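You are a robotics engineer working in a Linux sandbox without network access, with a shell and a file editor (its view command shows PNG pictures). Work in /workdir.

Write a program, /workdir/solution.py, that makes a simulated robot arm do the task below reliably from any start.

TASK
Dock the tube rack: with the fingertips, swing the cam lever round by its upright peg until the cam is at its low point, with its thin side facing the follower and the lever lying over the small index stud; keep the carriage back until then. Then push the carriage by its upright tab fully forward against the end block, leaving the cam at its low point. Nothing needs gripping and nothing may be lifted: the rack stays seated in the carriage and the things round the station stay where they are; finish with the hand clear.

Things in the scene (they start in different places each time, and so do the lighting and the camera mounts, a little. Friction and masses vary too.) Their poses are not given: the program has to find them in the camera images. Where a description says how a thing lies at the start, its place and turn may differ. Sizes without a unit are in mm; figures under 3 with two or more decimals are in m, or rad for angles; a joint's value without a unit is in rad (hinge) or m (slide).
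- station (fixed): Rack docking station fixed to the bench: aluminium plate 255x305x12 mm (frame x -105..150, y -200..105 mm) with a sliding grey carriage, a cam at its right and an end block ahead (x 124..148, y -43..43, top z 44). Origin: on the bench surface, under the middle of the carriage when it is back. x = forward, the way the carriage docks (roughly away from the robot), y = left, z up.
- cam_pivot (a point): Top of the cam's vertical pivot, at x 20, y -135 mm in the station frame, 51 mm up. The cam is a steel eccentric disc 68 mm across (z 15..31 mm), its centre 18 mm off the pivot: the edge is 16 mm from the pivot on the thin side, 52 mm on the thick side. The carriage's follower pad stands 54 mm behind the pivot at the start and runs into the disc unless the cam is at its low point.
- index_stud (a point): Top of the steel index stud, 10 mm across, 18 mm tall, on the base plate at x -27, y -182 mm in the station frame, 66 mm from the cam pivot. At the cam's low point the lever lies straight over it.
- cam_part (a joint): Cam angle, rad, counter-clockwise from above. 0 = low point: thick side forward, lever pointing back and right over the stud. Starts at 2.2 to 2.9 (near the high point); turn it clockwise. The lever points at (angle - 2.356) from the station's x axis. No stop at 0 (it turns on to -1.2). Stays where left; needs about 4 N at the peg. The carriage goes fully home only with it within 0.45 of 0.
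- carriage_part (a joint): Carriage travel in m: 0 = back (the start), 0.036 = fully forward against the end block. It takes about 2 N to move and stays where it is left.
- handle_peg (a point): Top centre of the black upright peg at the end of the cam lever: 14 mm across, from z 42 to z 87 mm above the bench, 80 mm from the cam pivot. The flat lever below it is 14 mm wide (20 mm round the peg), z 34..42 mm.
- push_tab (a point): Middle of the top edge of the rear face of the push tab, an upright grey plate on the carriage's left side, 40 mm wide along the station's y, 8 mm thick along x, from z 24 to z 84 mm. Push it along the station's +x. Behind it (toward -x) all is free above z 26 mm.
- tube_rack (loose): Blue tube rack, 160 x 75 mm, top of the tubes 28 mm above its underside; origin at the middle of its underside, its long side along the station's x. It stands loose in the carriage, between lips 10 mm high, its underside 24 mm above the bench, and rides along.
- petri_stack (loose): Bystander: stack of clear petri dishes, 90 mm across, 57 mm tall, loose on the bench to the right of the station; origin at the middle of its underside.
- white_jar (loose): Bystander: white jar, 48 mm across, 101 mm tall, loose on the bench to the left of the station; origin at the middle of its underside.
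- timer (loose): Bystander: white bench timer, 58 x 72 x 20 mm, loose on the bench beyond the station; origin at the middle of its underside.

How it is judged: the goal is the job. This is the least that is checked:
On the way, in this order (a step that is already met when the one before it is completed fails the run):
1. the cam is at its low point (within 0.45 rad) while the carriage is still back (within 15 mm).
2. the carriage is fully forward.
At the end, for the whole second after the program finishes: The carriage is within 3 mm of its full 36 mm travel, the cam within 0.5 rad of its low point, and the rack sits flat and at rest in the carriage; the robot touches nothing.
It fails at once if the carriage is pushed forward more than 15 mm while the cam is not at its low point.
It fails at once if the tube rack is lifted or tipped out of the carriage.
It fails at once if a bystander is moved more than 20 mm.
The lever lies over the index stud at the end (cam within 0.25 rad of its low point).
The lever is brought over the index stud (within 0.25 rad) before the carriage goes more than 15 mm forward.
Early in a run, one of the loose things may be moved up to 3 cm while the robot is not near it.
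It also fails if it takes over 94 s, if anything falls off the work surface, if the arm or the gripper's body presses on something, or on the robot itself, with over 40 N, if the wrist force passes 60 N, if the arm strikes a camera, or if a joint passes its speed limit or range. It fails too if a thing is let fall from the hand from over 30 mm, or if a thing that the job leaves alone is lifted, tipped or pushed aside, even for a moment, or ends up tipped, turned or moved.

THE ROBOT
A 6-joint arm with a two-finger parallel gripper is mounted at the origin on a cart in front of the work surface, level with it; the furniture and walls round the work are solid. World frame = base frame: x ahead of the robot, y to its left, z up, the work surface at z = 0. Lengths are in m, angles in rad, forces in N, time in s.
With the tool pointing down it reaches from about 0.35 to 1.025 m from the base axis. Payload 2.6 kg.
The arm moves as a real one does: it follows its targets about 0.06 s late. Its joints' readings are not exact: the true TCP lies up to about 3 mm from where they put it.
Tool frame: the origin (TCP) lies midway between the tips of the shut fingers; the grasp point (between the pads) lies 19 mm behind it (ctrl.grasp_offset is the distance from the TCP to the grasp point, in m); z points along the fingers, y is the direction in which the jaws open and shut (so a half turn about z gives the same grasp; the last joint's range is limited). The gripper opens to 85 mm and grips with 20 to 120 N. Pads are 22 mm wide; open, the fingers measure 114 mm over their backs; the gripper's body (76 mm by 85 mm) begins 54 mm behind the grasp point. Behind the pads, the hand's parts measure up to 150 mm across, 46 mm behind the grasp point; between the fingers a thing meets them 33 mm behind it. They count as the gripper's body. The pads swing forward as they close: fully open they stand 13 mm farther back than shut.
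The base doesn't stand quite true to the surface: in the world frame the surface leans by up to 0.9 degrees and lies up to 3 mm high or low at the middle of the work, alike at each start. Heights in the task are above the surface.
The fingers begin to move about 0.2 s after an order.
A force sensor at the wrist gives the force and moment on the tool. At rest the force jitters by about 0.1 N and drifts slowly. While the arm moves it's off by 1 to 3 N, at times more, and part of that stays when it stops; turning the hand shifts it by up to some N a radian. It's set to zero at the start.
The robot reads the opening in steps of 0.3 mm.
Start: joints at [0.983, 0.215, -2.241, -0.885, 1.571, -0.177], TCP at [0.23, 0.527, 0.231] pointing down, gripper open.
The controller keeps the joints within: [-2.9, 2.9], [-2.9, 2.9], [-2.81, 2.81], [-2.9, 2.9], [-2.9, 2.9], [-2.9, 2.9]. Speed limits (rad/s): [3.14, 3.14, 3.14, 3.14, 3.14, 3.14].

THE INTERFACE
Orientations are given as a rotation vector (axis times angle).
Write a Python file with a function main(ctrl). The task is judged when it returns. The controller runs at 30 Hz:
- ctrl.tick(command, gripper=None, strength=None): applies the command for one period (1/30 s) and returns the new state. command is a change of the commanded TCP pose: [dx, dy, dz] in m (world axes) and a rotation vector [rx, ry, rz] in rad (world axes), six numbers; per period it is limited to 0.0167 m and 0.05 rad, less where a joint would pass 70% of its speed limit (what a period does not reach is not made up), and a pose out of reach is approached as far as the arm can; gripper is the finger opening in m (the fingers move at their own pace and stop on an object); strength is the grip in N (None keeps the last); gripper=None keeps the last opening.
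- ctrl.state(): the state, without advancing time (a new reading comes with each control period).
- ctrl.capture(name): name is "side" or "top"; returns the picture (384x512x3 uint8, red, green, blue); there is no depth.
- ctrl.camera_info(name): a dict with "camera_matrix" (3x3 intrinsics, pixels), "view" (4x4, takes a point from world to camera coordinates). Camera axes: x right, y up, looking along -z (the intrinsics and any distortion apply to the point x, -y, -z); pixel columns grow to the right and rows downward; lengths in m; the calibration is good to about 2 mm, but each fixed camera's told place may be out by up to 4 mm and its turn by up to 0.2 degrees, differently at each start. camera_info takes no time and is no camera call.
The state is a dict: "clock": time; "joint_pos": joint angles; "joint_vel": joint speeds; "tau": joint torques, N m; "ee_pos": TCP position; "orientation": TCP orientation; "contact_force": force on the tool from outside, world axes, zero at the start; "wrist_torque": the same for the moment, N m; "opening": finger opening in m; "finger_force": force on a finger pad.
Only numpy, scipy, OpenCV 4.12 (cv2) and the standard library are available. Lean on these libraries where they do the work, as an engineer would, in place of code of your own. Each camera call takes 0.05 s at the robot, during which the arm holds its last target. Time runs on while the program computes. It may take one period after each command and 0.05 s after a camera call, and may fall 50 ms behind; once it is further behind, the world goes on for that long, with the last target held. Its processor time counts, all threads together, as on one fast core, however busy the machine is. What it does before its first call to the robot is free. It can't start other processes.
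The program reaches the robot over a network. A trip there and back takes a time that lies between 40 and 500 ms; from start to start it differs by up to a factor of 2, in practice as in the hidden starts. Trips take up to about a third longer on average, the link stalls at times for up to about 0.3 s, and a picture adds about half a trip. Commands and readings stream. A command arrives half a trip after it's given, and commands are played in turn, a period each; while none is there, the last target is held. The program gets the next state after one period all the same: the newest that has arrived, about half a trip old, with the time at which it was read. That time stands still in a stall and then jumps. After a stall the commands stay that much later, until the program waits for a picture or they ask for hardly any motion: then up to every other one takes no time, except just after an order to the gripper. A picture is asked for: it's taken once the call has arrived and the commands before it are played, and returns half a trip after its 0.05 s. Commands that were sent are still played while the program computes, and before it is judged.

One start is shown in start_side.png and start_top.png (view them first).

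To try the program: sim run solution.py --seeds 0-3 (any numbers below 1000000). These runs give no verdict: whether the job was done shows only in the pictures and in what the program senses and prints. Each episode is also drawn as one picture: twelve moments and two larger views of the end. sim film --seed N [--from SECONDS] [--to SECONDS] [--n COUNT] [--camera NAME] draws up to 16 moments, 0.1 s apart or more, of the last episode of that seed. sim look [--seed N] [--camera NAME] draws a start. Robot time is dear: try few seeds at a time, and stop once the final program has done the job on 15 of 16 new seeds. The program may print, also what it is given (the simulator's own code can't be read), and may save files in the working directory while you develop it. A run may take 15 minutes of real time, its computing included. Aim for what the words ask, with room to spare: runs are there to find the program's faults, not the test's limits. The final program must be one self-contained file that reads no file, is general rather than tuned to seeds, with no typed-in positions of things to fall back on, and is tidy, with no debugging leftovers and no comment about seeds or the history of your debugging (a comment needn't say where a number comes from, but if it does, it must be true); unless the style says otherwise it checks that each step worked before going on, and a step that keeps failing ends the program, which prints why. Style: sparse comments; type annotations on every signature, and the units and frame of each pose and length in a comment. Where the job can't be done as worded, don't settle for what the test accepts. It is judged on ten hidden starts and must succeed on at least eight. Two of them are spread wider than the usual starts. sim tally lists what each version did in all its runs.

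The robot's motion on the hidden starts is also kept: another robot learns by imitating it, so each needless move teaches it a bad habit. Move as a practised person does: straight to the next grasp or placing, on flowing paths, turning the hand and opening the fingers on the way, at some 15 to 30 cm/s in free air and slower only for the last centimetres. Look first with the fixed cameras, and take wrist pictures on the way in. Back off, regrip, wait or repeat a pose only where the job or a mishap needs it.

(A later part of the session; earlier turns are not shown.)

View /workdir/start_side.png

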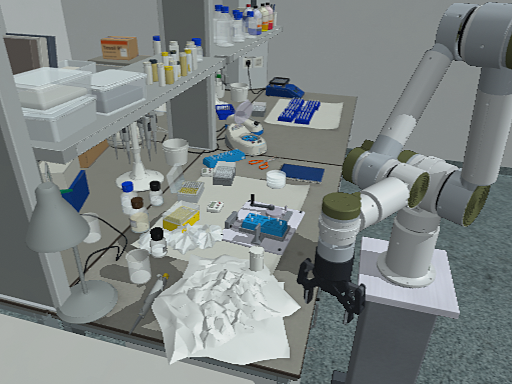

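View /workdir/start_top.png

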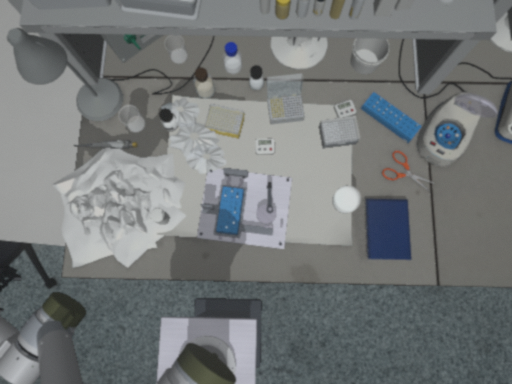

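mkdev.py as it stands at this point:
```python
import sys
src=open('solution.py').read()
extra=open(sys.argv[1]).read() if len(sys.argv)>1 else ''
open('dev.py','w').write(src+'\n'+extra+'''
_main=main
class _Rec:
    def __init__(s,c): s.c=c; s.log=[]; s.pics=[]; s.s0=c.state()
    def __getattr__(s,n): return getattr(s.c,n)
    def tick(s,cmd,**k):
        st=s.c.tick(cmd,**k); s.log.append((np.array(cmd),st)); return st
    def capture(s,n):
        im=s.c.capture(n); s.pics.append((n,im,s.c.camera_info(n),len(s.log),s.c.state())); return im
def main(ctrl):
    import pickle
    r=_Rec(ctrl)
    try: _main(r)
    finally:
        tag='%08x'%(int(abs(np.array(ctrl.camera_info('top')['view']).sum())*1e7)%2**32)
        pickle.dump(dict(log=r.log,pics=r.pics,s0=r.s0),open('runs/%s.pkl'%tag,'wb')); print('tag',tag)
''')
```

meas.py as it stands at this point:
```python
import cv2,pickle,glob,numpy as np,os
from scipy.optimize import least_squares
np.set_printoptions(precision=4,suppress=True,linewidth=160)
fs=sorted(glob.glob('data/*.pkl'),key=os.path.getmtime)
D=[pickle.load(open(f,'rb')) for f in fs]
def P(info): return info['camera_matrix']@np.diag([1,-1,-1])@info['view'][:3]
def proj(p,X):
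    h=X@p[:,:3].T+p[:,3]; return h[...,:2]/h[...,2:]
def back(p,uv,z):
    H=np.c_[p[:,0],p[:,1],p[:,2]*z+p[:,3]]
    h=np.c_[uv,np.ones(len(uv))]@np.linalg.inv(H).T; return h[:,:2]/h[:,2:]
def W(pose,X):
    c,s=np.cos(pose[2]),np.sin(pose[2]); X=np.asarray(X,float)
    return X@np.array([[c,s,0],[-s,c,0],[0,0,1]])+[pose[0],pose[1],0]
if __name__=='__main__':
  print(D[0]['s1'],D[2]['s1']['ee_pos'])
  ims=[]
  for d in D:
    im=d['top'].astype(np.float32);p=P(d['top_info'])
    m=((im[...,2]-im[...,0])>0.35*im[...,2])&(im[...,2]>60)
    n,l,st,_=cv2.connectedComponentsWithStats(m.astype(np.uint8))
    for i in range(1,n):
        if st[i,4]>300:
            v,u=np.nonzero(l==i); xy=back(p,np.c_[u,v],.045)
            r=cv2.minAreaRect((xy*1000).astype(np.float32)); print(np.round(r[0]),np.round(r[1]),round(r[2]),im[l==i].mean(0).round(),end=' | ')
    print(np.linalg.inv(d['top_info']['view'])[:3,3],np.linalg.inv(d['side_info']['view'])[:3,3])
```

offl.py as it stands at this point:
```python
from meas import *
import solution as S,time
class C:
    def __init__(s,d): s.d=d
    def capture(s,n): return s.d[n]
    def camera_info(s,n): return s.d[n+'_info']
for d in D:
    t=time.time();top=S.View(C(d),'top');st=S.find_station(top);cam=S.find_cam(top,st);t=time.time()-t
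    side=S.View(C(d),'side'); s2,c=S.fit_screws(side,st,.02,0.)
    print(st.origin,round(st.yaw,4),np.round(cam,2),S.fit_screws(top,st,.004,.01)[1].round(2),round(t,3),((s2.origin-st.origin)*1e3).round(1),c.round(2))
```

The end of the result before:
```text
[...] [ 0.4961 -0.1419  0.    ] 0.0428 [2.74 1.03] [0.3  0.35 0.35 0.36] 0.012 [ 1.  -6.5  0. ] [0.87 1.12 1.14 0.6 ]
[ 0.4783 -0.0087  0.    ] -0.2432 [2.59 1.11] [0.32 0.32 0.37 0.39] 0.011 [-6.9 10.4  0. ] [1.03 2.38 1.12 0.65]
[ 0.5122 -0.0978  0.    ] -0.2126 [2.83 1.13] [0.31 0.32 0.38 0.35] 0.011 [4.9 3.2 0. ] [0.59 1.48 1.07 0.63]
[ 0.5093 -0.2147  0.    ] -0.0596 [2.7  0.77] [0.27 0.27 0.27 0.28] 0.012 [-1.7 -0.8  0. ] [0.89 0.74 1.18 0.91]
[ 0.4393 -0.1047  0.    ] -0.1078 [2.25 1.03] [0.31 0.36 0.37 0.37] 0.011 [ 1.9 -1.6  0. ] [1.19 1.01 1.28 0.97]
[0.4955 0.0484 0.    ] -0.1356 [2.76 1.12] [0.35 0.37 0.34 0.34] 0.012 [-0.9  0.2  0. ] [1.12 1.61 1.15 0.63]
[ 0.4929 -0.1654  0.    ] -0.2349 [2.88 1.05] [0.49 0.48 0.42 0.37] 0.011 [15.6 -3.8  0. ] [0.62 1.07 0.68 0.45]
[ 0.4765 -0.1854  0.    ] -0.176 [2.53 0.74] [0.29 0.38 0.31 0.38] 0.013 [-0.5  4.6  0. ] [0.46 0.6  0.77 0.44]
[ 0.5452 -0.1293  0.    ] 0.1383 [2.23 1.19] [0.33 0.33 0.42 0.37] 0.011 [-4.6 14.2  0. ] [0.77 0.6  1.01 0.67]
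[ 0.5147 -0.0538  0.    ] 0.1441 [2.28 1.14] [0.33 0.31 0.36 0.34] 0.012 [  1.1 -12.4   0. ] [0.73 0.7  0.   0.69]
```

```bash
cd /workdir; python3 mkdev.py; sim run dev.py --seeds 0; ls pics runs
```

```text
seed 0: ran (14.05 s)
  peaks (forces smoothed over 0.04 s; joint_speed as a share of its limit): {'wrist_N': 25.46, 'joint_speed': 0.39}
  printed:
    Station(origin=array([ 0.4782544 , -0.00867511,  0.        ]), yaw=np.float64(-0.24324396680983373)) 2.5900000000000034 1.1058056354522705
    (-0.08999999999999897, 0.9712359309196472)
    tag 0004f4a9
seed 0 drawn, picture: /workdir/pics/film_13_0.png
1 run
pics:
film_13_0.png
look_1.png
look_2.png

runs:
0004f4a9.pkl
```

View /workdir/pics/film_13_0.png

```bash
cd /workdir; python3 -c "import matplotlib; print(matplotlib.__version__)"; cat > show.py <<'E'
import pickle,sys,numpy as np,cv2
from scipy.spatial.transform import Rotation as R
np.set_printoptions(precision=1,suppress=True,linewidth=200)
r=pickle.load(open('runs/%s.pkl'%sys.argv[1],'rb')); step=int(sys.argv[2]) if len(sys.argv)>2 else 4
p=r['s0']['ee_pos'].copy()
for i,(c,s) in enumerate(r['log']):
    p=p+c[:3]; M=R.from_rotvec(s['orientation']).as_matrix()
    if i%step==0: print(i,'%.2f'%s['clock'],'cmd',p*1e3,'act',s['ee_pos']*1e3,'F',s['contact_force'],'tilt',M[:2,2]*1e3,'yaw %.2f q6 %.2f op %.1f'%(np.arctan2(M[1,0],M[0,0]),s['joint_pos'][5],s['opening']*1e3))
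print([(p[0],p[3],round(p[4]['clock'],2)) for p in r['pics']])
T=[cv2.resize(im[(120 if n=='top' else 130):(290 if n=='top' else 300),160:360,::-1],None,fx=3,fy=3,interpolation=cv2.INTER_CUBIC) for n,im,*_ in r['pics'][1:]]
if len(T)%2==0: cv2.imwrite('p.png',np.vstack([np.hstack(T[0::2]),np.hstack(T[1::2])]))
E
python3 show.py 0004f4a9
```

View /workdir/p.png

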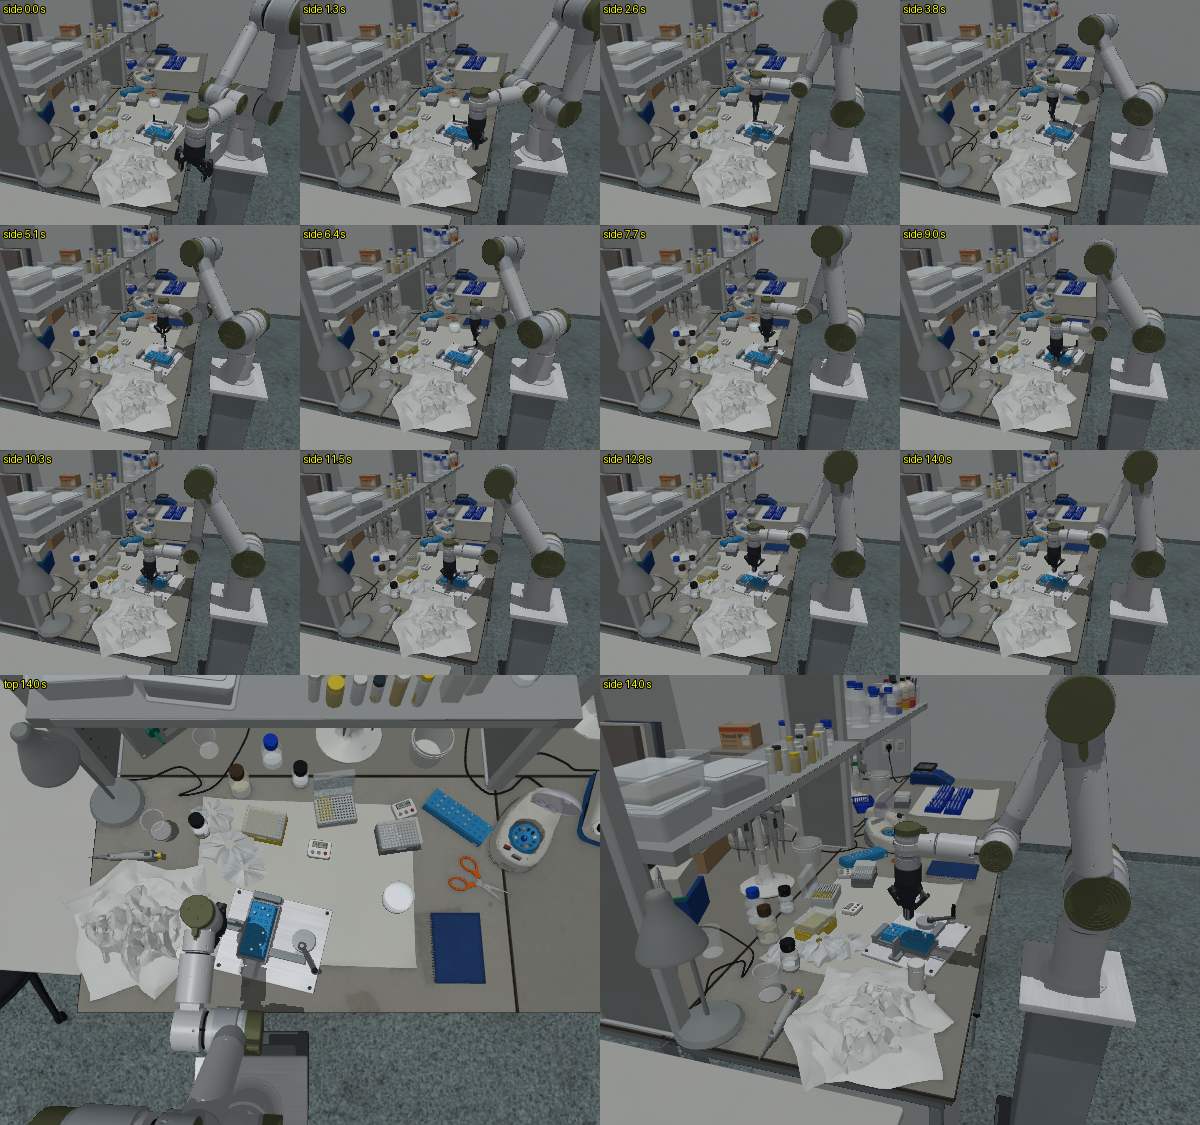

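```text
0 0.22 cmd [227.9 522.  224.6] act [226.9 523.1 224. ] F [-0.2 -0.2 -1.3] tilt [ -9.3 -14. ] yaw 1.16 q6 -0.18 op 85.4
4 0.35 cmd [231.4 515.7 224.5] act [227.  523.3 224.3] F [-0.  -0.  -0.5] tilt [ -8.9 -13.4] yaw 1.16 q6 -0.18 op 85.4
8 0.49 cmd [240.3 500.1 224.4] act [228.7 523.  225.6] F [-0.3  1.2 -0.8] tilt [-4.2 -5.8] yaw 1.16 q6 -0.18 op 85.4
12 0.61 cmd [254.5 475.  223.9] act [232.6 517.5 227.7] F [-1.5  1.2 -0.5] tilt [3.2 5.3] yaw 1.14 q6 -0.18 op 74.2
16 0.72 cmd [272.5 443.  222.9] act [240.9 504.5 228.9] F [-1.   0.2 -0.8] tilt [6.3 9. ] yaw 1.12 q6 -0.17 op 59.1
20 0.88 cmd [290.7 410.7 221.6] act [259.8 472.5 229.7] F [-0.8 -0.3 -1.2] tilt [ 8.8 10.8] yaw 1.05 q6 -0.17 op 33.5
24 1.01 cmd [308.8 378.3 219.9] act [277.  442.  229.1] F [ 0.9  0.1 -1.2] tilt [ 9.8 10.4] yaw 0.98 q6 -0.17 op 13.6
28 1.15 cmd [326.9 345.9 217.7] act [296.5 407.6 228. ] F [ 1.1 -0.3 -0.7] tilt [11.1 10.1] yaw 0.91 q6 -0.17 op 0.0
32 1.27 cmd [344.8 313.5 214.9] act [313.5 377.2 226.5] F [ 0.2 -0.5 -0.6] tilt [12.2  9.6] yaw 0.85 q6 -0.18 op 0.0
36 1.41 cmd [362.7 281.1 211.7] act [331.5 344.9 224.4] F [ 0.7  0.4 -1.2] tilt [13.3  8.9] yaw 0.78 q6 -0.19 op 0.0
40 1.55 cmd [380.4 248.7 207.8] act [350.7 310.5 221.6] F [ 0.9  0.  -0.4] tilt [14.5  8. ] yaw 0.71 q6 -0.20 op 0.0
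44 1.68 cmd [398.  216.4 203.2] act [368.5 278.1 218.4] F [ 0.8 -0.7 -0.9] tilt [15.3  6.9] yaw 0.65 q6 -0.22 op 0.0
48 1.82 cmd [415.5 184.  197.8] act [387.9 243.8 216.5] F [ 1.3 -0.7 -0.1] tilt [21.1  7.4] yaw 0.58 q6 -0.24 op 0.0
52 1.95 cmd [432.7 151.7 191.5] act [404.7 213.5 213.1] F [ 2.6 -0.9 -1.1] tilt [23.9  6.4] yaw 0.52 q6 -0.25 op 0.0
56 2.09 cmd [449.7 119.5 184.2] act [423.3 179.  207.4] F [ 1.7 -1.  -0.8] tilt [24.6  4.4] yaw 0.45 q6 -0.27 op 0.0
60 2.23 cmd [466.3  87.4 175.6] act [438.9 146.4 199.7] F [ 1.1 -1.4 -0.1] tilt [22.   2.2] yaw 0.39 q6 -0.28 op 0.0
64 2.36 cmd [482.4  55.5 165.6] act [453.7 114.2 190.6] F [ 1.2 -1.  -1. ] tilt [18.   0.5] yaw 0.32 q6 -0.30 op 0.0
68 2.48 cmd [498.   23.9 153.8] act [469.5  84.2 182.6] F [ 1.4 -1.8 -0.9] tilt [18.5 -0.7] yaw 0.27 q6 -0.30 op 0.0
72 2.62 cmd [512.6  -7.2 139.8] act [486.7  50.5 171.7] F [ 2.1 -2.2 -0.6] tilt [18.2 -1.9] yaw 0.20 q6 -0.31 op 0.0
76 2.76 cmd [525.9 -37.5 123. ] act [502.1  19.1 159.5] F [ 2.9 -0.6 -1.5] tilt [17.9 -3. ] yaw 0.15 q6 -0.31 op 0.0
80 2.89 cmd [537.  -66.5 102.8] act [516.7 -11.8 145. ] F [ 2.  -3.1  0.1] tilt [17.7 -4. ] yaw 0.09 q6 -0.31 op 0.0
84 3.02 cmd [543.5 -89.5  82.8] act [529.8 -41.9 127.6] F [ 2.1 -3.2  1. ] tilt [17.6 -4.9] yaw 0.05 q6 -0.32 op 0.0
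88 3.16 cmd [ 545.4 -104.7   69. ] act [540.2 -70.4 106.6] F [ 2.1 -2.8 -1.3] tilt [16.8 -5.7] yaw 0.01 q6 -0.33 op 0.0
92 3.28 cmd [ 545.5 -113.4   64.2] act [544.7 -90.4  87.6] F [ 2.7 -3.  -1.3] tilt [14.  -5.2] yaw -0.01 q6 -0.34 op 0.0
96 3.42 cmd [ 545.4 -118.7   64.2] act [ 545.7 -104.9   74.1] F [ 1.8 -2.7 -1.2] tilt [12.1 -4.9] yaw -0.01 q6 -0.36 op 0.0
100 3.55 cmd [ 545.4 -124.    64.2] act [ 546.6 -111.6   71.2] F [ 2.2 -2.6 -1.5] tilt [13.5 -4.9] yaw -0.01 q6 -0.37 op 0.0
104 3.68 cmd [ 545.4 -129.3   64.2] act [ 548.2 -116.3   72.5] F [ 2.1 -2.1 -0.8] tilt [18.  -5.3] yaw -0.01 q6 -0.38 op 0.0
108 3.83 cmd [ 546.7 -139.8   64.2] act [ 549.  -122.    72.9] F [ 2.2 -2.4 -0.7] tilt [20.6 -5.8] yaw -0.01 q6 -0.39 op 0.0
112 3.96 cmd [ 546.3 -153.    64.2] act [ 549.5 -126.5   72.4] F [1.1 2.9 3.2] tilt [20.8 -2.5] yaw -0.03 q6 -0.38 op -0.0
116 4.09 cmd [ 543.9 -166.    64.2] act [ 551.2 -137.7   72.6] F [3.1 0.9 2.6] tilt [21.9 -3.1] yaw -0.18 q6 -0.25 op -0.0
120 4.22 cmd [ 539.3 -178.5   64.2] act [ 551.3 -149.9   72.8] F [ 6.3 -0.5  1.7] tilt [23.  -3.6] yaw -0.33 q6 -0.12 op -0.0
124 4.36 cmd [ 532.8 -190.    64.2] act [ 549.1 -163.7   73.2] F [ 8.7 -1.7 -1.4] tilt [24.  -4.6] yaw -0.50 q6 0.03 op -0.0
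128 4.49 cmd [ 524.5 -200.4   64.2] act [ 544.9 -176.7   73.2] F [ 7.7 -2.  -0. ] tilt [22.7 -7.4] yaw -0.66 q6 0.17 op -0.0
132 4.62 cmd [ 514.7 -209.2   64.2] act [ 538.9 -188.8   72.7] F [ 7.9 -4.1  3.7] tilt [19.4 -9.2] yaw -0.83 q6 0.31 op -0.0
136 4.76 cmd [ 503.6 -216.4   64.2] act [ 529.4 -199.    70.9] F [ 7.1 -5.8  2.7] tilt [13.5 -9.6] yaw -0.99 q6 0.45 op -0.0
140 4.89 cmd [ 491.4 -221.6   64.2] act [ 518.5 -207.6   69.6] F [ 7.3 -6.9  1.5] tilt [ 8.5 -9.9] yaw -1.15 q6 0.59 op -0.0
144 5.02 cmd [ 478.5 -224.9   64.2] act [ 507.6 -214.4   69.5] F [ 7.  -8.7 -0. ] tilt [  5.6 -11.1] yaw -1.30 q6 0.72 op -0.0
148 5.16 cmd [ 465.3 -226.    64.2] act [ 494.3 -220.    69.5] F [  4.2 -10.   -1.7] tilt [  2.3 -12. ] yaw -1.48 q6 0.87 op -0.0
152 5.28 cmd [ 452.1 -224.9   64.2] act [ 482.8 -222.9   69.5] F [  4.4 -10.8  -0.7] tilt [ -0.4 -12.4] yaw -1.62 q6 1.00 op -0.0
156 5.42 cmd [ 439.3 -221.7   64.2] act [ 468.5 -224.1   69.5] F [  2.7 -10.3  -1.5] tilt [ -3.5 -12.5] yaw -1.79 q6 1.16 op -0.0
160 5.54 cmd [ 427.1 -216.5   64.2] act [ 456.  -223.1   69.6] F [  1.7 -11.2   0.1] tilt [ -6.  -12.1] yaw -1.95 q6 1.30 op -0.0
164 5.69 cmd [ 415.9 -209.4   64.2] act [ 441.5 -219.4   69.6] F [  0.4 -11.5   0.6] tilt [ -9.  -11.1] yaw -2.13 q6 1.47 op -0.0
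168 5.82 cmd [ 407.  -201.5   64.2] act [ 430.1 -214.2   69.7] F [ -0.8 -11.8  -1.9] tilt [-11.   -9.7] yaw -2.28 q6 1.61 op -0.0
172 6.52 cmd [ 405.1 -199.6   64.5] act [ 408.9 -197.4   71.8] F [ 2.9 -5.5 -1.5] tilt [-10.6  -5.8] yaw -2.60 q6 1.93 op -0.0
176 6.65 cmd [ 407.4 -202.7   71.2] act [ 408.8 -197.4   71.8] F [ 2.5 -6.1 -1.2] tilt [-10.8  -6. ] yaw -2.60 q6 1.93 op -0.0
180 6.78 cmd [ 411.  -200.9   88.6] act [ 407.6 -196.7   71.5] F [ 2.7 -6.3 -1.5] tilt [-15.8  -1.8] yaw -2.60 q6 1.93 op -0.0
184 6.90 cmd [ 415.1 -187.8  108.6] act [ 406.9 -196.3   80.1] F [-3.5 -5.7 -0.3] tilt [-25.1   3.8] yaw -2.60 q6 1.93 op -0.0
188 7.04 cmd [ 419.8 -162.2  126.2] act [ 412.2 -191.4  101.1] F [-1.5 -6.4  0.2] tilt [-19.2  -1.1] yaw -2.57 q6 1.92 op 0.0
192 7.17 cmd [ 424.8 -127.4  137.6] act [ 417.5 -174.3  120.6] F [-2.9 -5.7  0.4] tilt [-17.4  -3.3] yaw -2.51 q6 1.90 op 0.0
196 7.30 cmd [429.4 -90.8 141.7] act [ 423.6 -149.2  135.9] F [-2.4 -6.2 -1.1] tilt [-13.2  -6.6] yaw -2.44 q6 1.88 op 0.0
200 7.44 cmd [433.8 -54.1 139.9] act [ 429.1 -110.7  146. ] F [-2.7 -3.8 -0.7] tilt [-10.5  -8.6] yaw -2.33 q6 1.85 op 0.0
204 7.58 cmd [438.2 -17.9 132.9] act [433.4 -73.7 147.7] F [-0.9 -4.9 -1.1] tilt [-10.4  -9.1] yaw -2.23 q6 1.83 op 0.0
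208 7.72 cmd [442.9  16.7 120.5] act [437.9 -34.7 145.2] F [-1.3 -5.1 -0.1] tilt [ -8.4 -10.4] yaw -2.12 q6 1.82 op 0.0
212 7.85 cmd [448.4  47.5 102.1] act [441.8   1.1 135.9] F [-0.3 -5.3  0.3] tilt [ -8.1 -10.9] yaw -2.03 q6 1.81 op 0.0
216 7.98 cmd [454.5  66.2  82.5] act [444.   35.  119.6] F [-2.4 -5.6 -0.5] tilt [-12.  -10.7] yaw -1.94 q6 1.79 op 0.0
220 8.12 cmd [461.6  72.2  68.1] act [449.5  61.4  99.3] F [-1.4 -4.4 -0.3] tilt [-13.3 -11.2] yaw -1.87 q6 1.78 op 0.0
224 8.24 cmd [467.8  71.4  64.3] act [454.9  74.   81. ] F [-0.6 -4.6 -0.7] tilt [-16.  -11.4] yaw -1.83 q6 1.78 op 0.0
228 8.88 cmd [470.9  70.6  64.2] act [470.5  75.2  70.6] F [-0.7 -5.5 -0.7] tilt [ -6.4 -14.6] yaw -1.81 q6 1.77 op 0.0
232 9.03 cmd [477.3  69.   64.2] act [470.8  75.3  70. ] F [-1.3 -5.7 -0.6] tilt [ -8.7 -14.4] yaw -1.81 q6 1.76 op 0.0
236 9.16 cmd [483.7  67.4  64.2] act [476.7  74.4  70.6] F [-0.4 -5.3 -0.5] tilt [ -7.2 -14.5] yaw -1.81 q6 1.76 op 0.0
240 9.28 cmd [490.   65.8  64.2] act [482.6  72.8  70.6] F [-2.2 -4.8 -0.9] tilt [ -7.7 -14.1] yaw -1.81 q6 1.76 op -0.0
244 9.43 cmd [496.4  64.3  64.2] act [489.4  71.1  70.6] F [-2.5 -3.1 -0.9] tilt [ -7.6 -13.3] yaw -1.81 q6 1.76 op -0.0
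248 9.56 cmd [502.7  62.7  64.2] act [495.9  69.3  70.7] F [-2.2 -3.  -1.6] tilt [ -7.4 -13.2] yaw -1.81 q6 1.75 op -0.0
252 9.69 cmd [508.4  61.3  64.2] act [500.8  67.6  70.9] F [-3.3 -3.7  0.7] tilt [ -6.8 -14.3] yaw -1.81 q6 1.75 op -0.0
256 9.82 cmd [509.5  61.   64.2] act [506.9  66.1  71. ] F [-2.2 -3.4 -1.6] tilt [ -6.7 -14.1] yaw -1.81 q6 1.75 op -0.0
260 9.94 cmd [510.1  60.9  64.2] act [511.9  64.5  71.3] F [-1.8 -4.1 -2.1] tilt [ -5.7 -15. ] yaw -1.81 q6 1.75 op -0.0
264 10.08 cmd [510.8  60.7  64.2] act [512.5  64.3  71.4] F [-2.7 -4.3  0.1] tilt [ -5.7 -15.4] yaw -1.81 q6 1.75 op -0.0
268 10.20 cmd [511.4  60.5  64.2] act [513.   64.2  71.4] F [-2.6 -5.   0.1] tilt [ -5.8 -15.6] yaw -1.81 q6 1.75 op -0.0
272 10.35 cmd [512.1  60.4  64.2] act [513.5  64.1  71.3] F [-4.5 -5.4  1.5] tilt [ -6.1 -15.9] yaw -1.81 q6 1.75 op -0.0
276 10.49 cmd [512.7  60.2  64.2] act [513.7  64.   71.2] F [-9.4 -4.8  5.6] tilt [ -6.9 -15.7] yaw -1.81 q6 1.75 op -0.0
280 10.62 cmd [513.4  60.1  64.2] act [513.8  64.1  71.1] F [-13.5  -4.    9.8] tilt [ -7.5 -15.6] yaw -1.81 q6 1.75 op -0.0
284 10.76 cmd [513.4  60.1  64.2] act [513.9  64.   71.1] F [-17.7  -4.   13.7] tilt [ -8.2 -15.6] yaw -1.81 q6 1.75 op -0.0
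288 10.89 cmd [513.4  60.1  64.2] act [514.  64.  71.] F [-20.3  -3.7  16.6] tilt [ -8.6 -15.6] yaw -1.81 q6 1.75 op -0.0
292 11.03 cmd [513.4  60.1  64.2] act [514.  64.  71.] F [-20.4  -3.4  16.5] tilt [ -8.6 -15.6] yaw -1.81 q6 1.75 op -0.0
296 11.14 cmd [513.4  60.1  64.2] act [514.  64.  71.] F [-20.5  -3.7  16.5] tilt [ -8.6 -15.6] yaw -1.81 q6 1.75 op -0.0
300 11.28 cmd [513.4  60.1  64.2] act [514.  64.  71.] F [-20.2  -3.7  16.2] tilt [ -8.6 -15.6] yaw -1.81 q6 1.75 op -0.0
304 11.43 cmd [508.3  61.3  65. ] act [514.  64.  71.] F [-20.2  -3.6  16.4] tilt [ -8.5 -15.6] yaw -1.81 q6 1.75 op -0.0
308 11.56 cmd [497.5  64.   74.4] act [514.  64.  71.] F [-19.7  -3.7  16.4] tilt [ -8.5 -15.6] yaw -1.81 q6 1.75 op -0.0
312 11.68 cmd [489.2  66.   97.2] act [508.1  63.7  72.5] F [-0.3 -6.7 -1.3] tilt [-11.  -15.7] yaw -1.81 q6 1.75 op -0.0
316 11.81 cmd [485.3  67.  127.3] act [498.6  65.4  87.1] F [-1.  -6.  -0.9] tilt [ -6.8 -15.9] yaw -1.82 q6 1.75 op 0.0
320 11.95 cmd [484.4  67.2 148.4] act [491.2  67.2 116.5] F [ 0.4 -6.3 -1.9] tilt [ -7.1 -15.9] yaw -1.82 q6 1.75 op 0.0
324 12.07 cmd [484.2  67.3 158.9] act [487.3  67.9 142.1] F [-1.7 -5.8 -1.7] tilt [ -5.  -16.2] yaw -1.81 q6 1.75 op 0.0
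[('top', 0, 0.17), ('top', 172, 6.23), ('side', 172, 6.47), ('top', 226, 8.55), ('side', 226, 8.78), ('top', 327, 12.42), ('side', 327, 12.68)]
Traceback (most recent call last):
  File "<string>", line 1, in <module>
    import matplotlib; print(matplotlib.__version__)
    ^^^^^^^^^^^^^^^^^
ModuleNotFoundError: No module named 'matplotlib'
```

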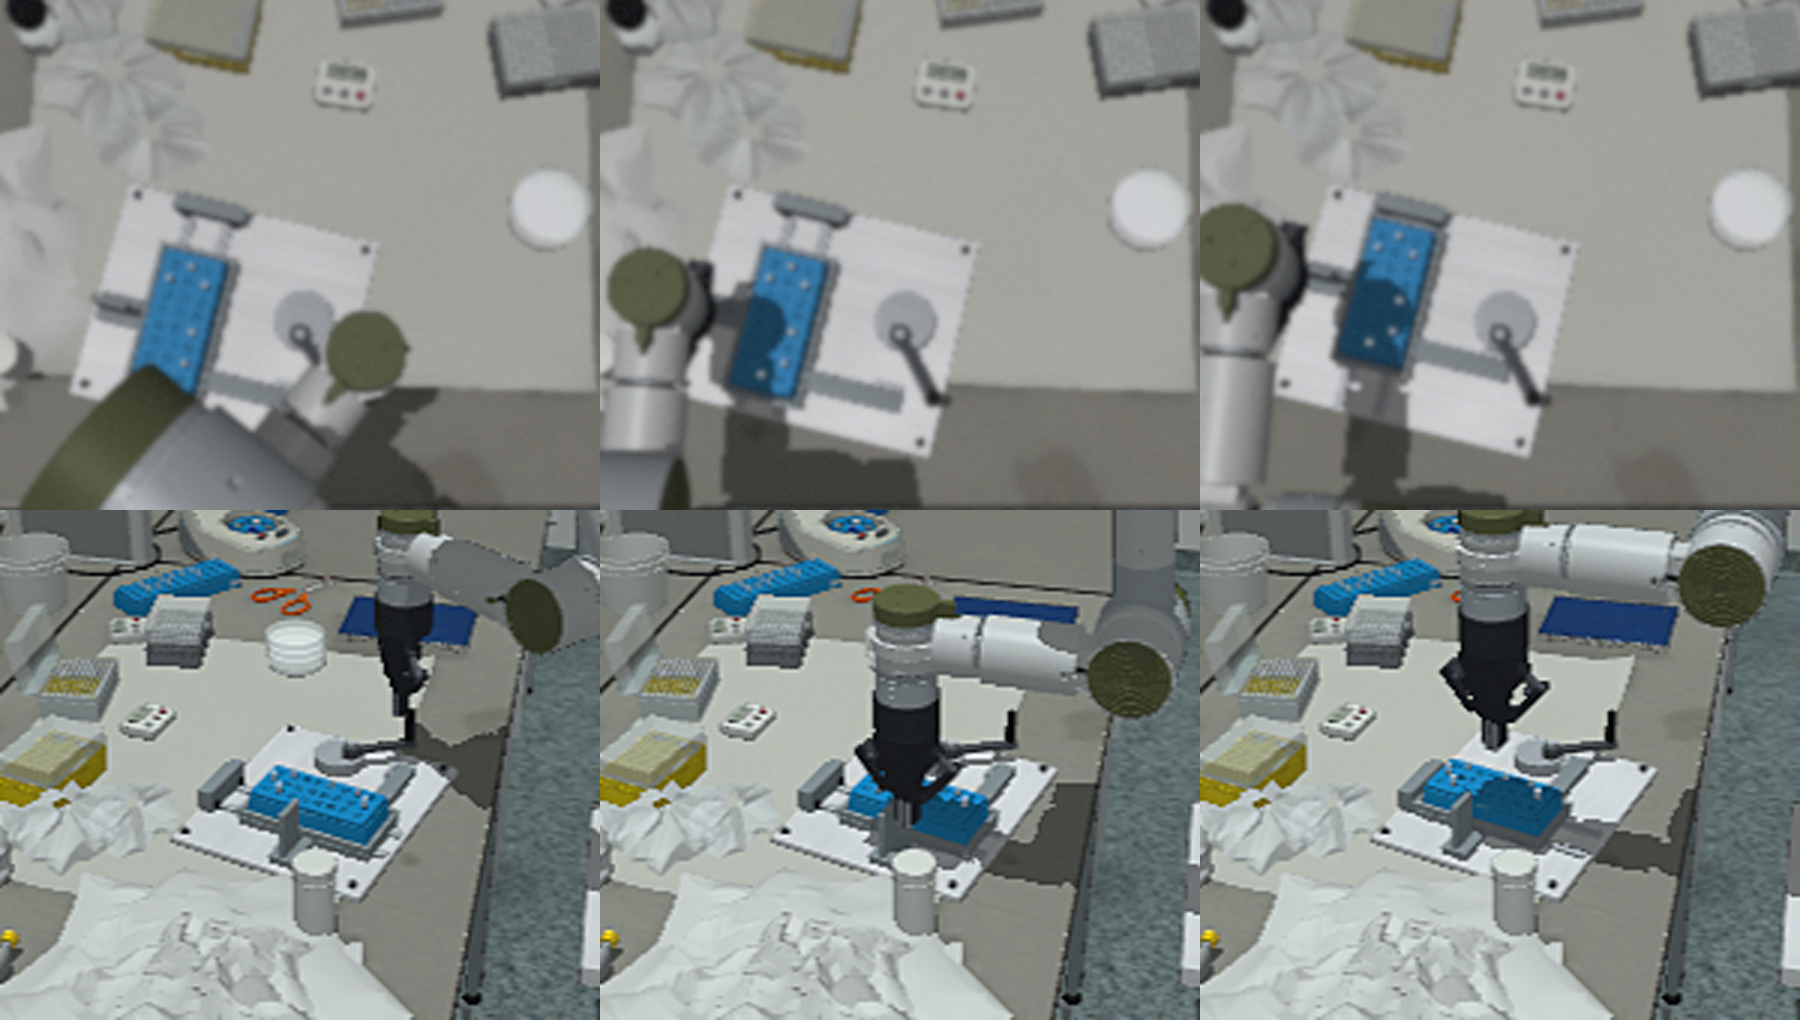

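```bash
cd /workdir; python3 -c "
from meas import *
print([round(d['s1']['clock'],2) for d in D])"; cat > probe2.py <<'E'
import numpy as np
def main(ctrl):
    def p(t,s): print(t,round(s['clock'],2),(s['ee_pos']*1e3).round(1),s['orientation'].round(4))
    p('init',ctrl.state())
    ctrl.tick(np.zeros(6))
    ctrl.capture('top');p('cap',ctrl.state());ctrl.capture('side');p('cap',ctrl.state())
    for i in range(30):
        s=ctrl.tick(np.zeros(6))
        if i%5==0:p(i,s)
E
sim run probe2.py --seeds 0
```

```text
[0.83, 1.06, 0.72, 0.67, 0.78, 0.67, 0.99, 0.7, 0.65, 0.68, 0.72, 0.79]
seed 0: ran (2.97 s)
  peaks (forces smoothed over 0.04 s; joint_speed as a share of its limit): {'wrist_N': 1.16, 'joint_speed': 0.0}
  printed:
    init 0.0 [227.  523.5 224.6] [ 2.6226  1.7187 -0.0221]
    cap 0.23 [226.9 523.1 223.9] [ 2.6222  1.718  -0.0243]
    cap 0.51 [227.  523.3 224.3] [ 2.6225  1.7183 -0.0233]
    0 0.54 [226.9 523.2 224.1] [ 2.6223  1.7182 -0.0238]
    5 0.7 [226.9 523.2 224.2] [ 2.6224  1.7182 -0.0236]
    10 0.88 [226.9 523.2 224.2] [ 2.6223  1.7182 -0.0236]
    15 1.05 [227.  523.2 224.2] [ 2.6224  1.7182 -0.0235]
    20 1.19 [226.9 523.3 224.2] [ 2.6224  1.7182 -0.0235]
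    25 1.38 [227.  523.2 224.2] [ 2.6224  1.7182 -0.0235]
seed 0 drawn, picture: /workdir/pics/film_14_0.png
1 run
```

```bash
cd /workdir; cat > solution.py <<'E'
"""Dock the tube rack: swing the cam lever onto its index stud, then push the carriage home.

Lengths are in m, angles in rad, forces in N, times in s. Frames: "world" is the robot's base
frame; "station" has its origin on the bench under the carriage, x forward, y left, z up.
A hand pose is [x, y, z, yaw] of the TCP, fingers down, yaw being the heading of the tool's x axis.
Both pushes are made with the back of the shut fingertips.
"""
from dataclasses import dataclass
from typing import Any

import cv2
import numpy as np
from scipy.interpolate import BPoly
from scipy.ndimage import map_coordinates
from scipy.optimize import minimize
from scipy.spatial.transform import Rotation

Array = np.ndarray
Leg = tuple[Array, float]  # hand poses (m, rad) along a path, and its top speed (m/s)

# Station geometry: m, station frame, carriage back.
SCREWS = np.array([[x, y, 0.014] for x in (0.136, -0.091) for y in (0.090, -0.185)])
PIVOT = np.array([0.020, -0.135, 0.0])
TAB = np.array([-0.004, 0.075, 0.0])  # middle of the rear face, in plan
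RACK_SIZE = np.array([0.075, 0.160])
RACK_TOP = 0.045
LEVER_RADIUS, LEVER_TOP = 0.080, 0.042
PEG_RADIUS, PEG_TOP = 0.007, 0.087
TRAVEL = 0.036
LEVER_AT_LOW = -2.356  # rad from the station's x axis

HOME = np.array([0.230, 0.527, 0.231, 1.160])  # m, rad, world: the robot's commanded start pose
FINGER_BACK = 0.012  # m from the TCP to the back of a shut fingertip, tool frame
PUSH_Z, CLEAR_Z = 0.064, 0.160  # m, TCP heights in the station frame
STANDOFF = 0.016  # m between fingertip and part before a push
CREEP_FROM, CREEP_TO = TRAVEL - 0.007, TRAVEL + 0.016  # m of carriage travel

DT = 1 / 30  # s
FREE_SPEED, SWING_SPEED, PUSH_SPEED, CREEP_SPEED = 0.28, 0.11, 0.06, 0.005  # m/s
ACCEL = 0.6  # m/s^2
YAW_SPEED = 1.35  # rad/s
SEATED_FORCE, BUMP_FORCE = 8.0, 30.0  # N
CAM_TOLERANCE = 0.15  # rad
TRAVEL_TOLERANCE = 0.003  # m
ATTEMPTS = 3


class Failure(Exception):
    """A step that could not be completed."""


def heading(angle: float | Array) -> Array:
    """Horizontal unit vector(s) at `angle` rad from the x axis."""
    return np.stack([np.cos(angle), np.sin(angle), np.zeros_like(angle)], axis=-1)


def up(height: float | Array) -> Array:
    """Vertical vector(s) of `height` m."""
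    return np.multiply.outer(height, [0.0, 0.0, 1.0])


@dataclass
class Station:
    origin: Array  # m, world
    yaw: float  # rad, world

    def to_world(self, points: Array) -> Array:
        """Points in m, station frame -> world."""
        return points @ Rotation.from_euler("z", self.yaw).as_matrix().T + self.origin

    def poses_to_world(self, poses: Array) -> Array:
        """Hand poses (m, rad), station frame -> world."""
        return np.concatenate([self.to_world(poses[..., :3]), poses[..., 3:] + self.yaw], axis=-1)

    def pose_from_world(self, pose: Array) -> Array:
        """A hand pose (m, rad), world -> station frame."""
        position = Rotation.from_euler("z", -self.yaw).apply(pose[:3] - self.origin)
        return np.append(position, pose[3] - self.yaw)


class View:
    """One calibrated picture."""

    def __init__(self, ctrl: Any, name: str) -> None:
        rgb = ctrl.capture(name).astype(np.float32)
        info = ctrl.camera_info(name)
        view = np.asarray(info["view"])
        self.matrix = np.asarray(info["camera_matrix"]) @ np.diag([1, -1, -1]) @ view[:3]
        self.eye = np.linalg.inv(view)[:3, 3]  # m, world
        self.shade = np.log(rgb.mean(axis=2) + 10)
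        self.blueness = (rgb[..., 2] - rgb[..., 0]) / (rgb[..., 2] + 10)

    def sample(self, image: Array, points: Array, order: int = 1) -> Array:
        """Values of `image` where the points (m, world) appear."""
        u, v, w = np.moveaxis(points @ self.matrix[:, :3].T + self.matrix[:, 3], -1, 0)
        return map_coordinates(image, [v / w, u / w], order=order, mode="nearest", prefilter=False)

    def on_plane(self, pixels: Array, height: float) -> Array:
        """The xy (m, world) of (column, row) pixels that lie at z = `height` m."""
        m = self.matrix
        plane = np.column_stack([m[:, 0], m[:, 1], m[:, 2] * height + m[:, 3]])
        return cv2.perspectiveTransform(pixels[None].astype(float), np.linalg.inv(plane))[0]


def find_racks(top: View) -> list[Station]:
    """Rough station poses (world), one for each blue thing of the rack's size."""
    _, labels, stats, _ = cv2.connectedComponentsWithStats((top.blueness > 0.33).astype(np.uint8))
    racks = []
    for label in 1 + np.flatnonzero(stats[1:, cv2.CC_STAT_AREA] > 300):
        xy = top.on_plane(np.argwhere(labels == label)[:, ::-1], RACK_TOP)
        variances, axes = np.linalg.eigh(np.cov(xy.T))
        if np.all(np.abs(np.sqrt(12 * variances) - RACK_SIZE) < 0.025):
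            forward = axes[:, 1] * np.sign(axes[0, 1])
            racks.append(Station(np.append(xy.mean(axis=0), 0), np.arctan2(forward[1], forward[0])))
    return racks


def fit_screws(view: View, guess: Station, reach: float, turn: float) -> tuple[Station, Array]:
    """Fit the plate's screws within `reach` m and `turn` rad of the guess; also their contrasts."""
    smooth = cv2.GaussianBlur(view.shade, (0, 0), 0.7)
    spots = np.sqrt(cv2.morphologyEx(smooth, cv2.MORPH_BLACKHAT, np.ones((7, 7), np.uint8)))
    steps = np.arange(-reach, reach + 1e-6, 0.002)
    shifts = np.stack(np.meshgrid(steps, steps, [0.0]), axis=-1).reshape(-1, 1, 3)
    yaws = guess.yaw + np.arange(-turn, turn + 1e-6, 0.01)
    scores = np.array([view.sample(spots, Station(guess.origin, yaw).to_world(SCREWS) + shifts).sum(axis=1)
                       for yaw in yaws])
    i, j = np.unravel_index(scores.argmax(), scores.shape)

    def nudged(p: Array) -> Station:
        return Station(guess.origin + shifts[j, 0] + [p[0], p[1], 0], yaws[i] + p[2])

    def cost(p: Array) -> float:
        return -view.sample(spots, nudged(p).to_world(SCREWS), order=3).sum()

    simplex = np.vstack([np.zeros(3), np.diag([0.001, 0.001, 0.005])])
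    best = nudged(minimize(cost, simplex[0], method="Nelder-Mead",
                           options={"initial_simplex": simplex, "xatol": 1e-4, "fatol": 1e-3}).x)
    return best, view.sample(spots, best.to_world(SCREWS)) ** 2


def find_station(top: View) -> Station | None:
    """The station's pose (world) as the top camera sees it."""
    fits = [fit_screws(top, rack, 0.016, 0.06) for rack in find_racks(top)]
    fits = [fit for fit in fits if np.sum(fit[1] > 0.15) >= 2]
    return max(fits, key=lambda fit: fit[1].sum())[0] if fits else None


def triangulate(top: View, side: View, seen: Station) -> Station:
    """The station's pose (world) nearest to both cameras' lines of sight and to the bench."""
    from_side, contrasts = fit_screws(side, seen, 0.024, 0.0)
    if np.sum(contrasts > 0.3) < 3:
        return seen
    middle = SCREWS.mean(axis=0)
    rows, offsets = [up(2.0)[None]], [[0.0]]
    for view, fit in ((top, seen), (side, from_side)):
        sight = fit.to_world(middle) - view.eye
        across = np.eye(3) - np.outer(sight, sight) / (sight @ sight)
        rows.append(across)
        offsets.append(across @ (fit.to_world(middle) - seen.to_world(middle)))
    shift = np.linalg.lstsq(np.vstack(rows), np.concatenate(offsets), rcond=None)[0]
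    return Station(seen.origin + shift, seen.yaw)


def find_cam(top: View, seen: Station) -> float | None:
    """The cam angle (rad, 0 = low point), from the dark lever and peg."""
    cams = np.arange(-1.3, 3.3, 0.01)
    along = heading(cams + LEVER_AT_LOW)[:, None]
    across = heading(cams + LEVER_AT_LOW + np.pi / 2)[:, None]
    lever = along * np.linspace(0.025, LEVER_RADIUS, 12)[:, None] + up(LEVER_TOP)
    peg = along * LEVER_RADIUS + up(np.linspace(LEVER_TOP, PEG_TOP, 6)[1:])
    spine = PIVOT + np.concatenate([lever, peg], axis=1)
    left, middle, right = (top.sample(top.shade, seen.to_world(spine + offset * across))
                           for offset in (0.017, 0, -0.017))
    contrast = (np.minimum(left, right) - middle).mean(axis=1)
    return float(cams[contrast.argmax()]) if contrast.max() > 0.3 else None


def rack_front(side: View, station: Station) -> float:
    """The x (m, station frame) at which the front edge of the rack's top appears."""
    xs = np.arange(0.050, 0.150, 0.0005)
    grid = np.stack(np.meshgrid(xs, np.linspace(-0.02, 0.02, 21), [RACK_TOP]), axis=-1)
    blueness = side.sample(side.blueness, station.to_world(grid)).mean(axis=(0, 2))
    blue = np.flatnonzero(blueness > max(blueness.max() / 2, 0.2))
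    if blue.size == 0:
        raise Failure("the rack is not to be seen")
    return float(xs[blue[-1]])


def bezier(*knots: Array) -> Array:
    """Dense points on the Bezier curve of these control points, in their units and frame."""
    return BPoly(np.array(knots)[:, None], [0, 1])(np.linspace(0, 1, 200))


def schedule(legs: list[Leg], end_speed: float) -> Array:
    """One hand pose (m, rad, the legs' frame) per period, within the speed and acceleration limits."""
    poses = np.vstack([legs[0][0][:1]] + [path[1:] for path, _ in legs])
    caps = np.concatenate([np.full(len(path) - 1, speed) for path, speed in legs])
    steps = np.diff(poses, axis=0)
    lengths = np.maximum(np.linalg.norm(steps[:, :3], axis=1), 1e-9)
    caps = np.minimum(caps, YAW_SPEED * lengths / np.maximum(np.abs(steps[:, 3]), 1e-12))
    turns = np.linalg.norm(np.diff(steps[:, :3] / lengths[:, None], axis=0), axis=1)
    curvatures = np.maximum(2 * turns / (lengths[:-1] + lengths[1:]), 1e-9)
    inner = np.minimum.reduce([caps[:-1], caps[1:], np.sqrt(ACCEL / curvatures)])
    squares = np.concatenate([[0], inner, [end_speed]]) ** 2
    gain = 2 * ACCEL * np.concatenate([[0], np.cumsum(lengths)])
    rising = np.minimum.accumulate(squares - gain) + gain
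    falling = np.minimum.accumulate((squares + gain)[::-1])[::-1] - gain
    speeds = np.sqrt(np.maximum(np.minimum(rising, falling), 0))
    times = np.concatenate([[0], np.cumsum(2 * lengths / (speeds[:-1] + speeds[1:]))])
    ticks = np.linspace(0, times[-1], int(np.ceil(times[-1] / DT)) + 1)[1:]
    return np.column_stack([np.interp(ticks, times, column) for column in poses.T])


class Hand:
    """Streams hand poses (m, rad, station frame) to the controller."""

    def __init__(self, ctrl: Any, station: Station) -> None:
        self.ctrl = ctrl
        self.station = station
        self.pose = station.pose_from_world(HOME)
        self.resync()

    def resync(self) -> None:
        """At rest: take the measured position if it is farther from the target than sag explains."""
        self.state = self.ctrl.state()
        measured = self.station.pose_from_world(np.append(self.state["ee_pos"], 0))
        if np.linalg.norm(measured[:3] - self.pose[:3]) > 0.012:
            self.pose = np.append(measured[:3], self.pose[3])

    def step(self, pose: Array) -> None:
        change = self.station.poses_to_world(pose) - self.station.poses_to_world(self.pose)
        self.state = self.ctrl.tick(np.concatenate([change[:3], up(change[3])]), gripper=0.0, strength=30.0)
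        self.pose = pose

    def follow(self, legs: list[Leg], end_speed: float = 0.0, guarded: bool = True) -> bool:
        """Move along the legs; if guarded, a hard contact breaks the move off and gives False."""
        for pose in schedule(legs, end_speed):
            self.step(pose)
            if guarded and np.linalg.norm(self.state["contact_force"]) > BUMP_FORCE:
                return False
        return True

    def back_out(self) -> None:
        """Return to where the hand was last measured, and rise clear of the station."""
        measured = self.station.pose_from_world(np.append(self.state["ee_pos"], 0))
        free = np.append(measured[:3], self.pose[3])
        self.follow([(bezier(self.pose, free, at_height(free, CLEAR_Z + 0.02)), FREE_SPEED)], guarded=False)


def at_height(pose: Array, height: float) -> Array:
    """The hand pose (m, rad) moved to z = `height` m, in the same frame."""
    return np.array([pose[0], pose[1], height, pose[3]])


def beside_peg(cam: float | Array, side: float, gap: float = 0.0) -> Array:
    """Hand pose(s) (m, rad, station frame) `gap` m from the peg, anticlockwise of it if side = 1."""
    lever = np.asarray(cam + LEVER_AT_LOW)
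    offset = side * (PEG_RADIUS + FINGER_BACK + gap) * heading(lever + np.pi / 2)
    position = PIVOT + LEVER_RADIUS * heading(lever) + offset + up(PUSH_Z)
    return np.concatenate([position, lever[..., None]], axis=-1)


def behind_tab(travel: float) -> Array:
    """Hand pose (m, rad, station frame) that touches the tab at `travel` m of carriage travel."""
    return np.append(TAB + [travel - FINGER_BACK, 0, PUSH_Z], -np.pi / 2)


def transit(start: Array, behind: Array, goal: Array) -> Leg:
    """Up from `start` if it is low, over, and down by way of `behind` (m, rad, station frame)."""
    climb = [at_height(start, CLEAR_Z + 0.02)] * 2 if start[2] < CLEAR_Z - 0.01 else []
    return bezier(start, *climb, at_height(behind, CLEAR_Z + 0.04), behind, goal), FREE_SPEED


def swing_lever(hand: Hand, cam: float) -> bool:
    """Push the peg from `cam` rad round to the low point, and go on to wait behind the tab."""
    side = np.sign(cam)
    entry = beside_peg(cam, side, STANDOFF)
    if not hand.follow([transit(hand.pose, beside_peg(cam, side, STANDOFF + 0.03), entry),
                        (bezier(entry, beside_peg(cam, side)), PUSH_SPEED),
                        (beside_peg(np.linspace(cam, 0, 200), side), SWING_SPEED)]):
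        return False
    off = beside_peg(0.0, side, 0.020)
    return hand.follow([(bezier(hand.pose, off, at_height(off, CLEAR_Z + 0.02), at_height(off, CLEAR_Z),
                                at_height(behind_tab(-0.035), CLEAR_Z + 0.02), behind_tab(-0.040),
                                behind_tab(-STANDOFF)), FREE_SPEED)])


def push_carriage(hand: Hand) -> bool:
    """Push the tab until the end block is felt, then withdraw; False if it was not felt."""
    resting = hand.state["contact_force"]  # N, world
    wait = behind_tab(-STANDOFF)
    approach = [transit(hand.pose, behind_tab(-0.040), wait)] if hand.pose[2] > PEG_TOP else []
    push = bezier(wait if approach else hand.pose, behind_tab(CREEP_FROM)), PUSH_SPEED
    if not hand.follow(approach + [push], CREEP_SPEED):
        hand.back_out()
        return False
    seated, stale = False, 0
    while not seated and hand.pose[0] < behind_tab(CREEP_TO)[0]:
        clock = hand.state["clock"]
        # The end block is stiff: advance only while force readings keep arriving.
        hand.step(hand.pose + [CREEP_SPEED * DT * (stale < 2), 0, 0, 0])
        stale = stale + 1 if hand.state["clock"] == clock else 0
        seated = bool(np.linalg.norm(hand.state["contact_force"] - resting) > SEATED_FORCE)
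    off = hand.pose - [0.025, 0, 0, 0]
    hand.follow([(bezier(hand.pose, off, at_height(off, CLEAR_Z)), FREE_SPEED)], guarded=False)
    return seated


def survey(ctrl: Any) -> tuple[Station, Station, float, float]:
    """Station pose (world) by the top camera and by both; cam angle (rad); rack front (m, station)."""
    for _ in range(ATTEMPTS):
        top = View(ctrl, "top")
        seen = find_station(top)
        cam = find_cam(top, seen) if seen else None
        if cam is not None:
            side = View(ctrl, "side")
            station = triangulate(top, side, seen)
            return seen, station, cam, rack_front(side, station)
    raise Failure("the station and its lever are not to be seen")


def read_cam(ctrl: Any, seen: Station) -> float:
    """The cam angle (rad) in a new picture."""
    for _ in range(ATTEMPTS):
        cam = find_cam(View(ctrl, "top"), seen)
        if cam is not None:
            return cam
    raise Failure("the lever is not to be seen")


def lower_cam(ctrl: Any, hand: Hand, seen: Station, cam: float) -> float:
    """Bring the cam from `cam` rad to its low point; returns the angle (rad) it is then seen at."""
    for _ in range(ATTEMPTS):
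        if not swing_lever(hand, cam):
            hand.back_out()
            hand.follow([(bezier(hand.pose, at_height(behind_tab(-STANDOFF), CLEAR_Z)), FREE_SPEED)], guarded=False)
        cam = read_cam(ctrl, seen)
        hand.resync()
        if abs(cam) < CAM_TOLERANCE:
            return cam
    raise Failure(f"the cam stays {cam:.2f} rad from its low point")


def dock_carriage(ctrl: Any, hand: Hand, front: float) -> float:
    """Dock the rack whose front edge starts at x = `front` (m, station); returns its travel (m)."""
    for _ in range(ATTEMPTS):
        seated = push_carriage(hand)
        travel = rack_front(View(ctrl, "side"), hand.station) - front
        hand.resync()
        if travel > TRAVEL - TRAVEL_TOLERANCE * (1.5 if seated else 0.5):
            return travel
    raise Failure(f"the carriage stops after {1000 * travel:.0f} mm")


def main(ctrl: Any) -> None:
    try:
        seen, station, cam, front = survey(ctrl)
        hand = Hand(ctrl, station)
        cam = lower_cam(ctrl, hand, seen, cam)
        travel = dock_carriage(ctrl, hand, front)
        print(f"Docked: cam at {cam:.2f} rad, carriage {1000 * travel:.1f} mm forward.")
    except Failure as failure:
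        print(f"Stopped: {failure}.")
E
cat > offl.py <<'E'
from meas import *
import solution as S,time
from scipy.spatial.transform import Rotation as R
class C:
    def __init__(s,d): s.d=d; s.p=S.HOME.copy(); s.tr=[]
    def capture(s,n): return s.d[n]
    def camera_info(s,n): return s.d[n+'_info']
    def state(s): return dict(ee_pos=s.p[:3].copy(),contact_force=np.zeros(3),clock=len(s.tr)/30)
    def tick(s,c,**k): s.p=s.p+np.r_[c[:3],c[5]]; s.tr.append(s.p.copy()); return s.state()
def boxd(P,lo,hi):  # distance of fingertip prism (r=17mm disc, up from tip) to a box
    dxy=np.linalg.norm(np.maximum(np.maximum(lo[:2]-P[:,:2],P[:,:2]-hi[:2]),0),axis=1)-.014
    return np.hypot(np.maximum(dxy,0),np.maximum(P[:,2]-hi[2],0))
if __name__=='__main__':
 for d in D:
    c=C(d);t=time.time();seen,st,cam,fr=S.survey(c);t=time.time()-t
    h=S.Hand(c,st);S.swing_lever(h,cam); T=np.array([st.pose_from_world(p) for p in c.tr]); v=np.diff(T,axis=0)*30;a=np.diff(v,axis=0)*30
    k=np.argmin(T[:,3]); A=np.array
    peg=S.PIVOT+.08*S.heading(-2.356); after=T[k:]; over=after[(after[:,2]>.075)]
    print(seen.origin,((st.origin-seen.origin)*1e3).round(1),round(cam,2),round(fr,4),'t%.2f'%t,'dur %.1f vmax %.2f amax %.2f w %.2f'%(len(T)/30,np.linalg.norm(v[:,:3],axis=1).max(),np.linalg.norm(a[:,:3],axis=1).max(),abs(v[:,3]).max()),
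      'rack %.0f tab %.0f jar %.0f peg %.0f'%(1e3*boxd(T,A([-.08,-.04,0]),A([.08,.04,.052])).min(),1e3*boxd(T[:k],A([-.004,.055,0]),A([.004,.095,.084])).min(),1e3*boxd(T,A([-.15,.13,0]),A([.15,.3,.101])).min(),1e3*boxd(over,peg-.005,peg+[.005,.005,.087]).min()))
 np.set_printoptions(precision=0)
 print(np.c_[T[k:,:3]*1e3,np.r_[np.linalg.norm(v[k:,:3],axis=1),0]*1e3][::2])
E
python3 offl.py
```

```text
[ 0.5478 -0.0306  0.    ] [ 0.2 -1.5  0.6] 2.59 0.0785 t0.03 dur 7.5 vmax 0.28 amax 1.72 w 1.33 rack 24 tab 64 jar 41 peg 7
[ 0.5899 -0.131   0.    ] [ 0.6  2.2 -0.8] 2.39 0.083 t0.03 dur 7.8 vmax 0.28 amax 1.98 w 1.34 rack 24 tab 61 jar 41 peg 7
[ 0.4961 -0.1419  0.    ] [-0.  -1.2  0.5] 2.74 0.0805 t0.02 dur 7.8 vmax 0.28 amax 2.43 w 1.34 rack 19 tab 54 jar 41 peg 7
[ 0.4783 -0.0086  0.    ] [-2.7  1.9 -0.8] 2.59 0.078 t0.02 dur 7.4 vmax 0.28 amax 1.32 w 1.33 rack 24 tab 63 jar 41 peg 7
[ 0.5122 -0.0978  0.    ] [ 2.7  1.  -0.2] 2.83 0.085 t0.02 dur 7.8 vmax 0.28 amax 2.10 w 1.33 rack 16 tab 52 jar 41 peg 7
[ 0.5093 -0.2146  0.    ] [-1.  -0.3  0.1] 2.7 0.0805 t0.02 dur 8.1 vmax 0.28 amax 1.99 w 1.34 rack 20 tab 51 jar 41 peg 7
[ 0.4393 -0.1048  0.    ] [ 0.9 -0.2  0.1] 2.25 0.081 t0.02 dur 7.5 vmax 0.28 amax 2.42 w 1.33 rack 24 tab 70 jar 41 peg 7
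[0.4956 0.0484 0.    ] [-0.5  0.  -0. ] 2.76 0.0825 t0.02 dur 7.3 vmax 0.28 amax 1.50 w 1.33 rack 18 tab 60 jar 41 peg 7
[ 0.4929 -0.1654  0.    ] [7.4 0.2 0.3] 2.88 0.0935 t0.02 dur 8.0 vmax 0.28 amax 2.46 w 1.34 rack 15 tab 48 jar 41 peg 7
[ 0.4765 -0.1854  0.    ] [-0.   0.8 -0.3] 2.53 0.0825 t0.02 dur 7.9 vmax 0.28 amax 2.07 w 1.33 rack 24 tab 57 jar 41 peg 7
[ 0.5452 -0.1293  0.    ] [-1.   2.7 -1.1] 2.23 0.077 t0.02 dur 7.6 vmax 0.28 amax 2.18 w 1.33 rack 24 tab 73 jar 41 peg 7
[ 0.5148 -0.0538  0.    ] [-0.4 -2.6  1. ] 2.28 0.0785 t0.02 dur 7.4 vmax 0.28 amax 2.13 w 1.33 rack 24 tab 74 jar 41 peg 7
[[ -23. -205.   64.   13.]
 [ -22. -206.   64.   49.]
 [ -20. -208.   67.   88.]
 [ -18. -210.   72.  127.]
 [ -16. -212.   81.  166.]
 [ -14. -212.   93.  187.]
 [ -13. -210.  105.  171.]
 [ -13. -206.  115.  164.]
 [ -13. -199.  124.  172.]
 [ -14. -190.  132.  194.]
 [ -16. -179.  138.  230.]
 [ -18. -164.  143.  269.]
 [ -20. -146.  147.  277.]
 [ -22. -128.  148.  277.]
 [ -25. -109.  148.  277.]
 [ -28.  -91.  147.  277.]
 [ -30.  -73.  145.  277.]
 [ -32.  -55.  142.  277.]
 [ -35.  -37.  138.  277.]
 [ -37.  -19.  133.  277.]
 [ -39.   -2.  127.  277.]
 [ -41.   15.  120.  277.]
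 [ -43.   31.  112.  275.]
 [ -44.   46.  102.  239.]
 [ -44.   58.   92.  200.]
 [ -43.   66.   83.  161.]
 [ -41.   72.   74.  122.]
 [ -38.   74.   68.   83.]
 [ -35.   75.   65.   49.]
 [ -32.   75.   64.   14.]]
```

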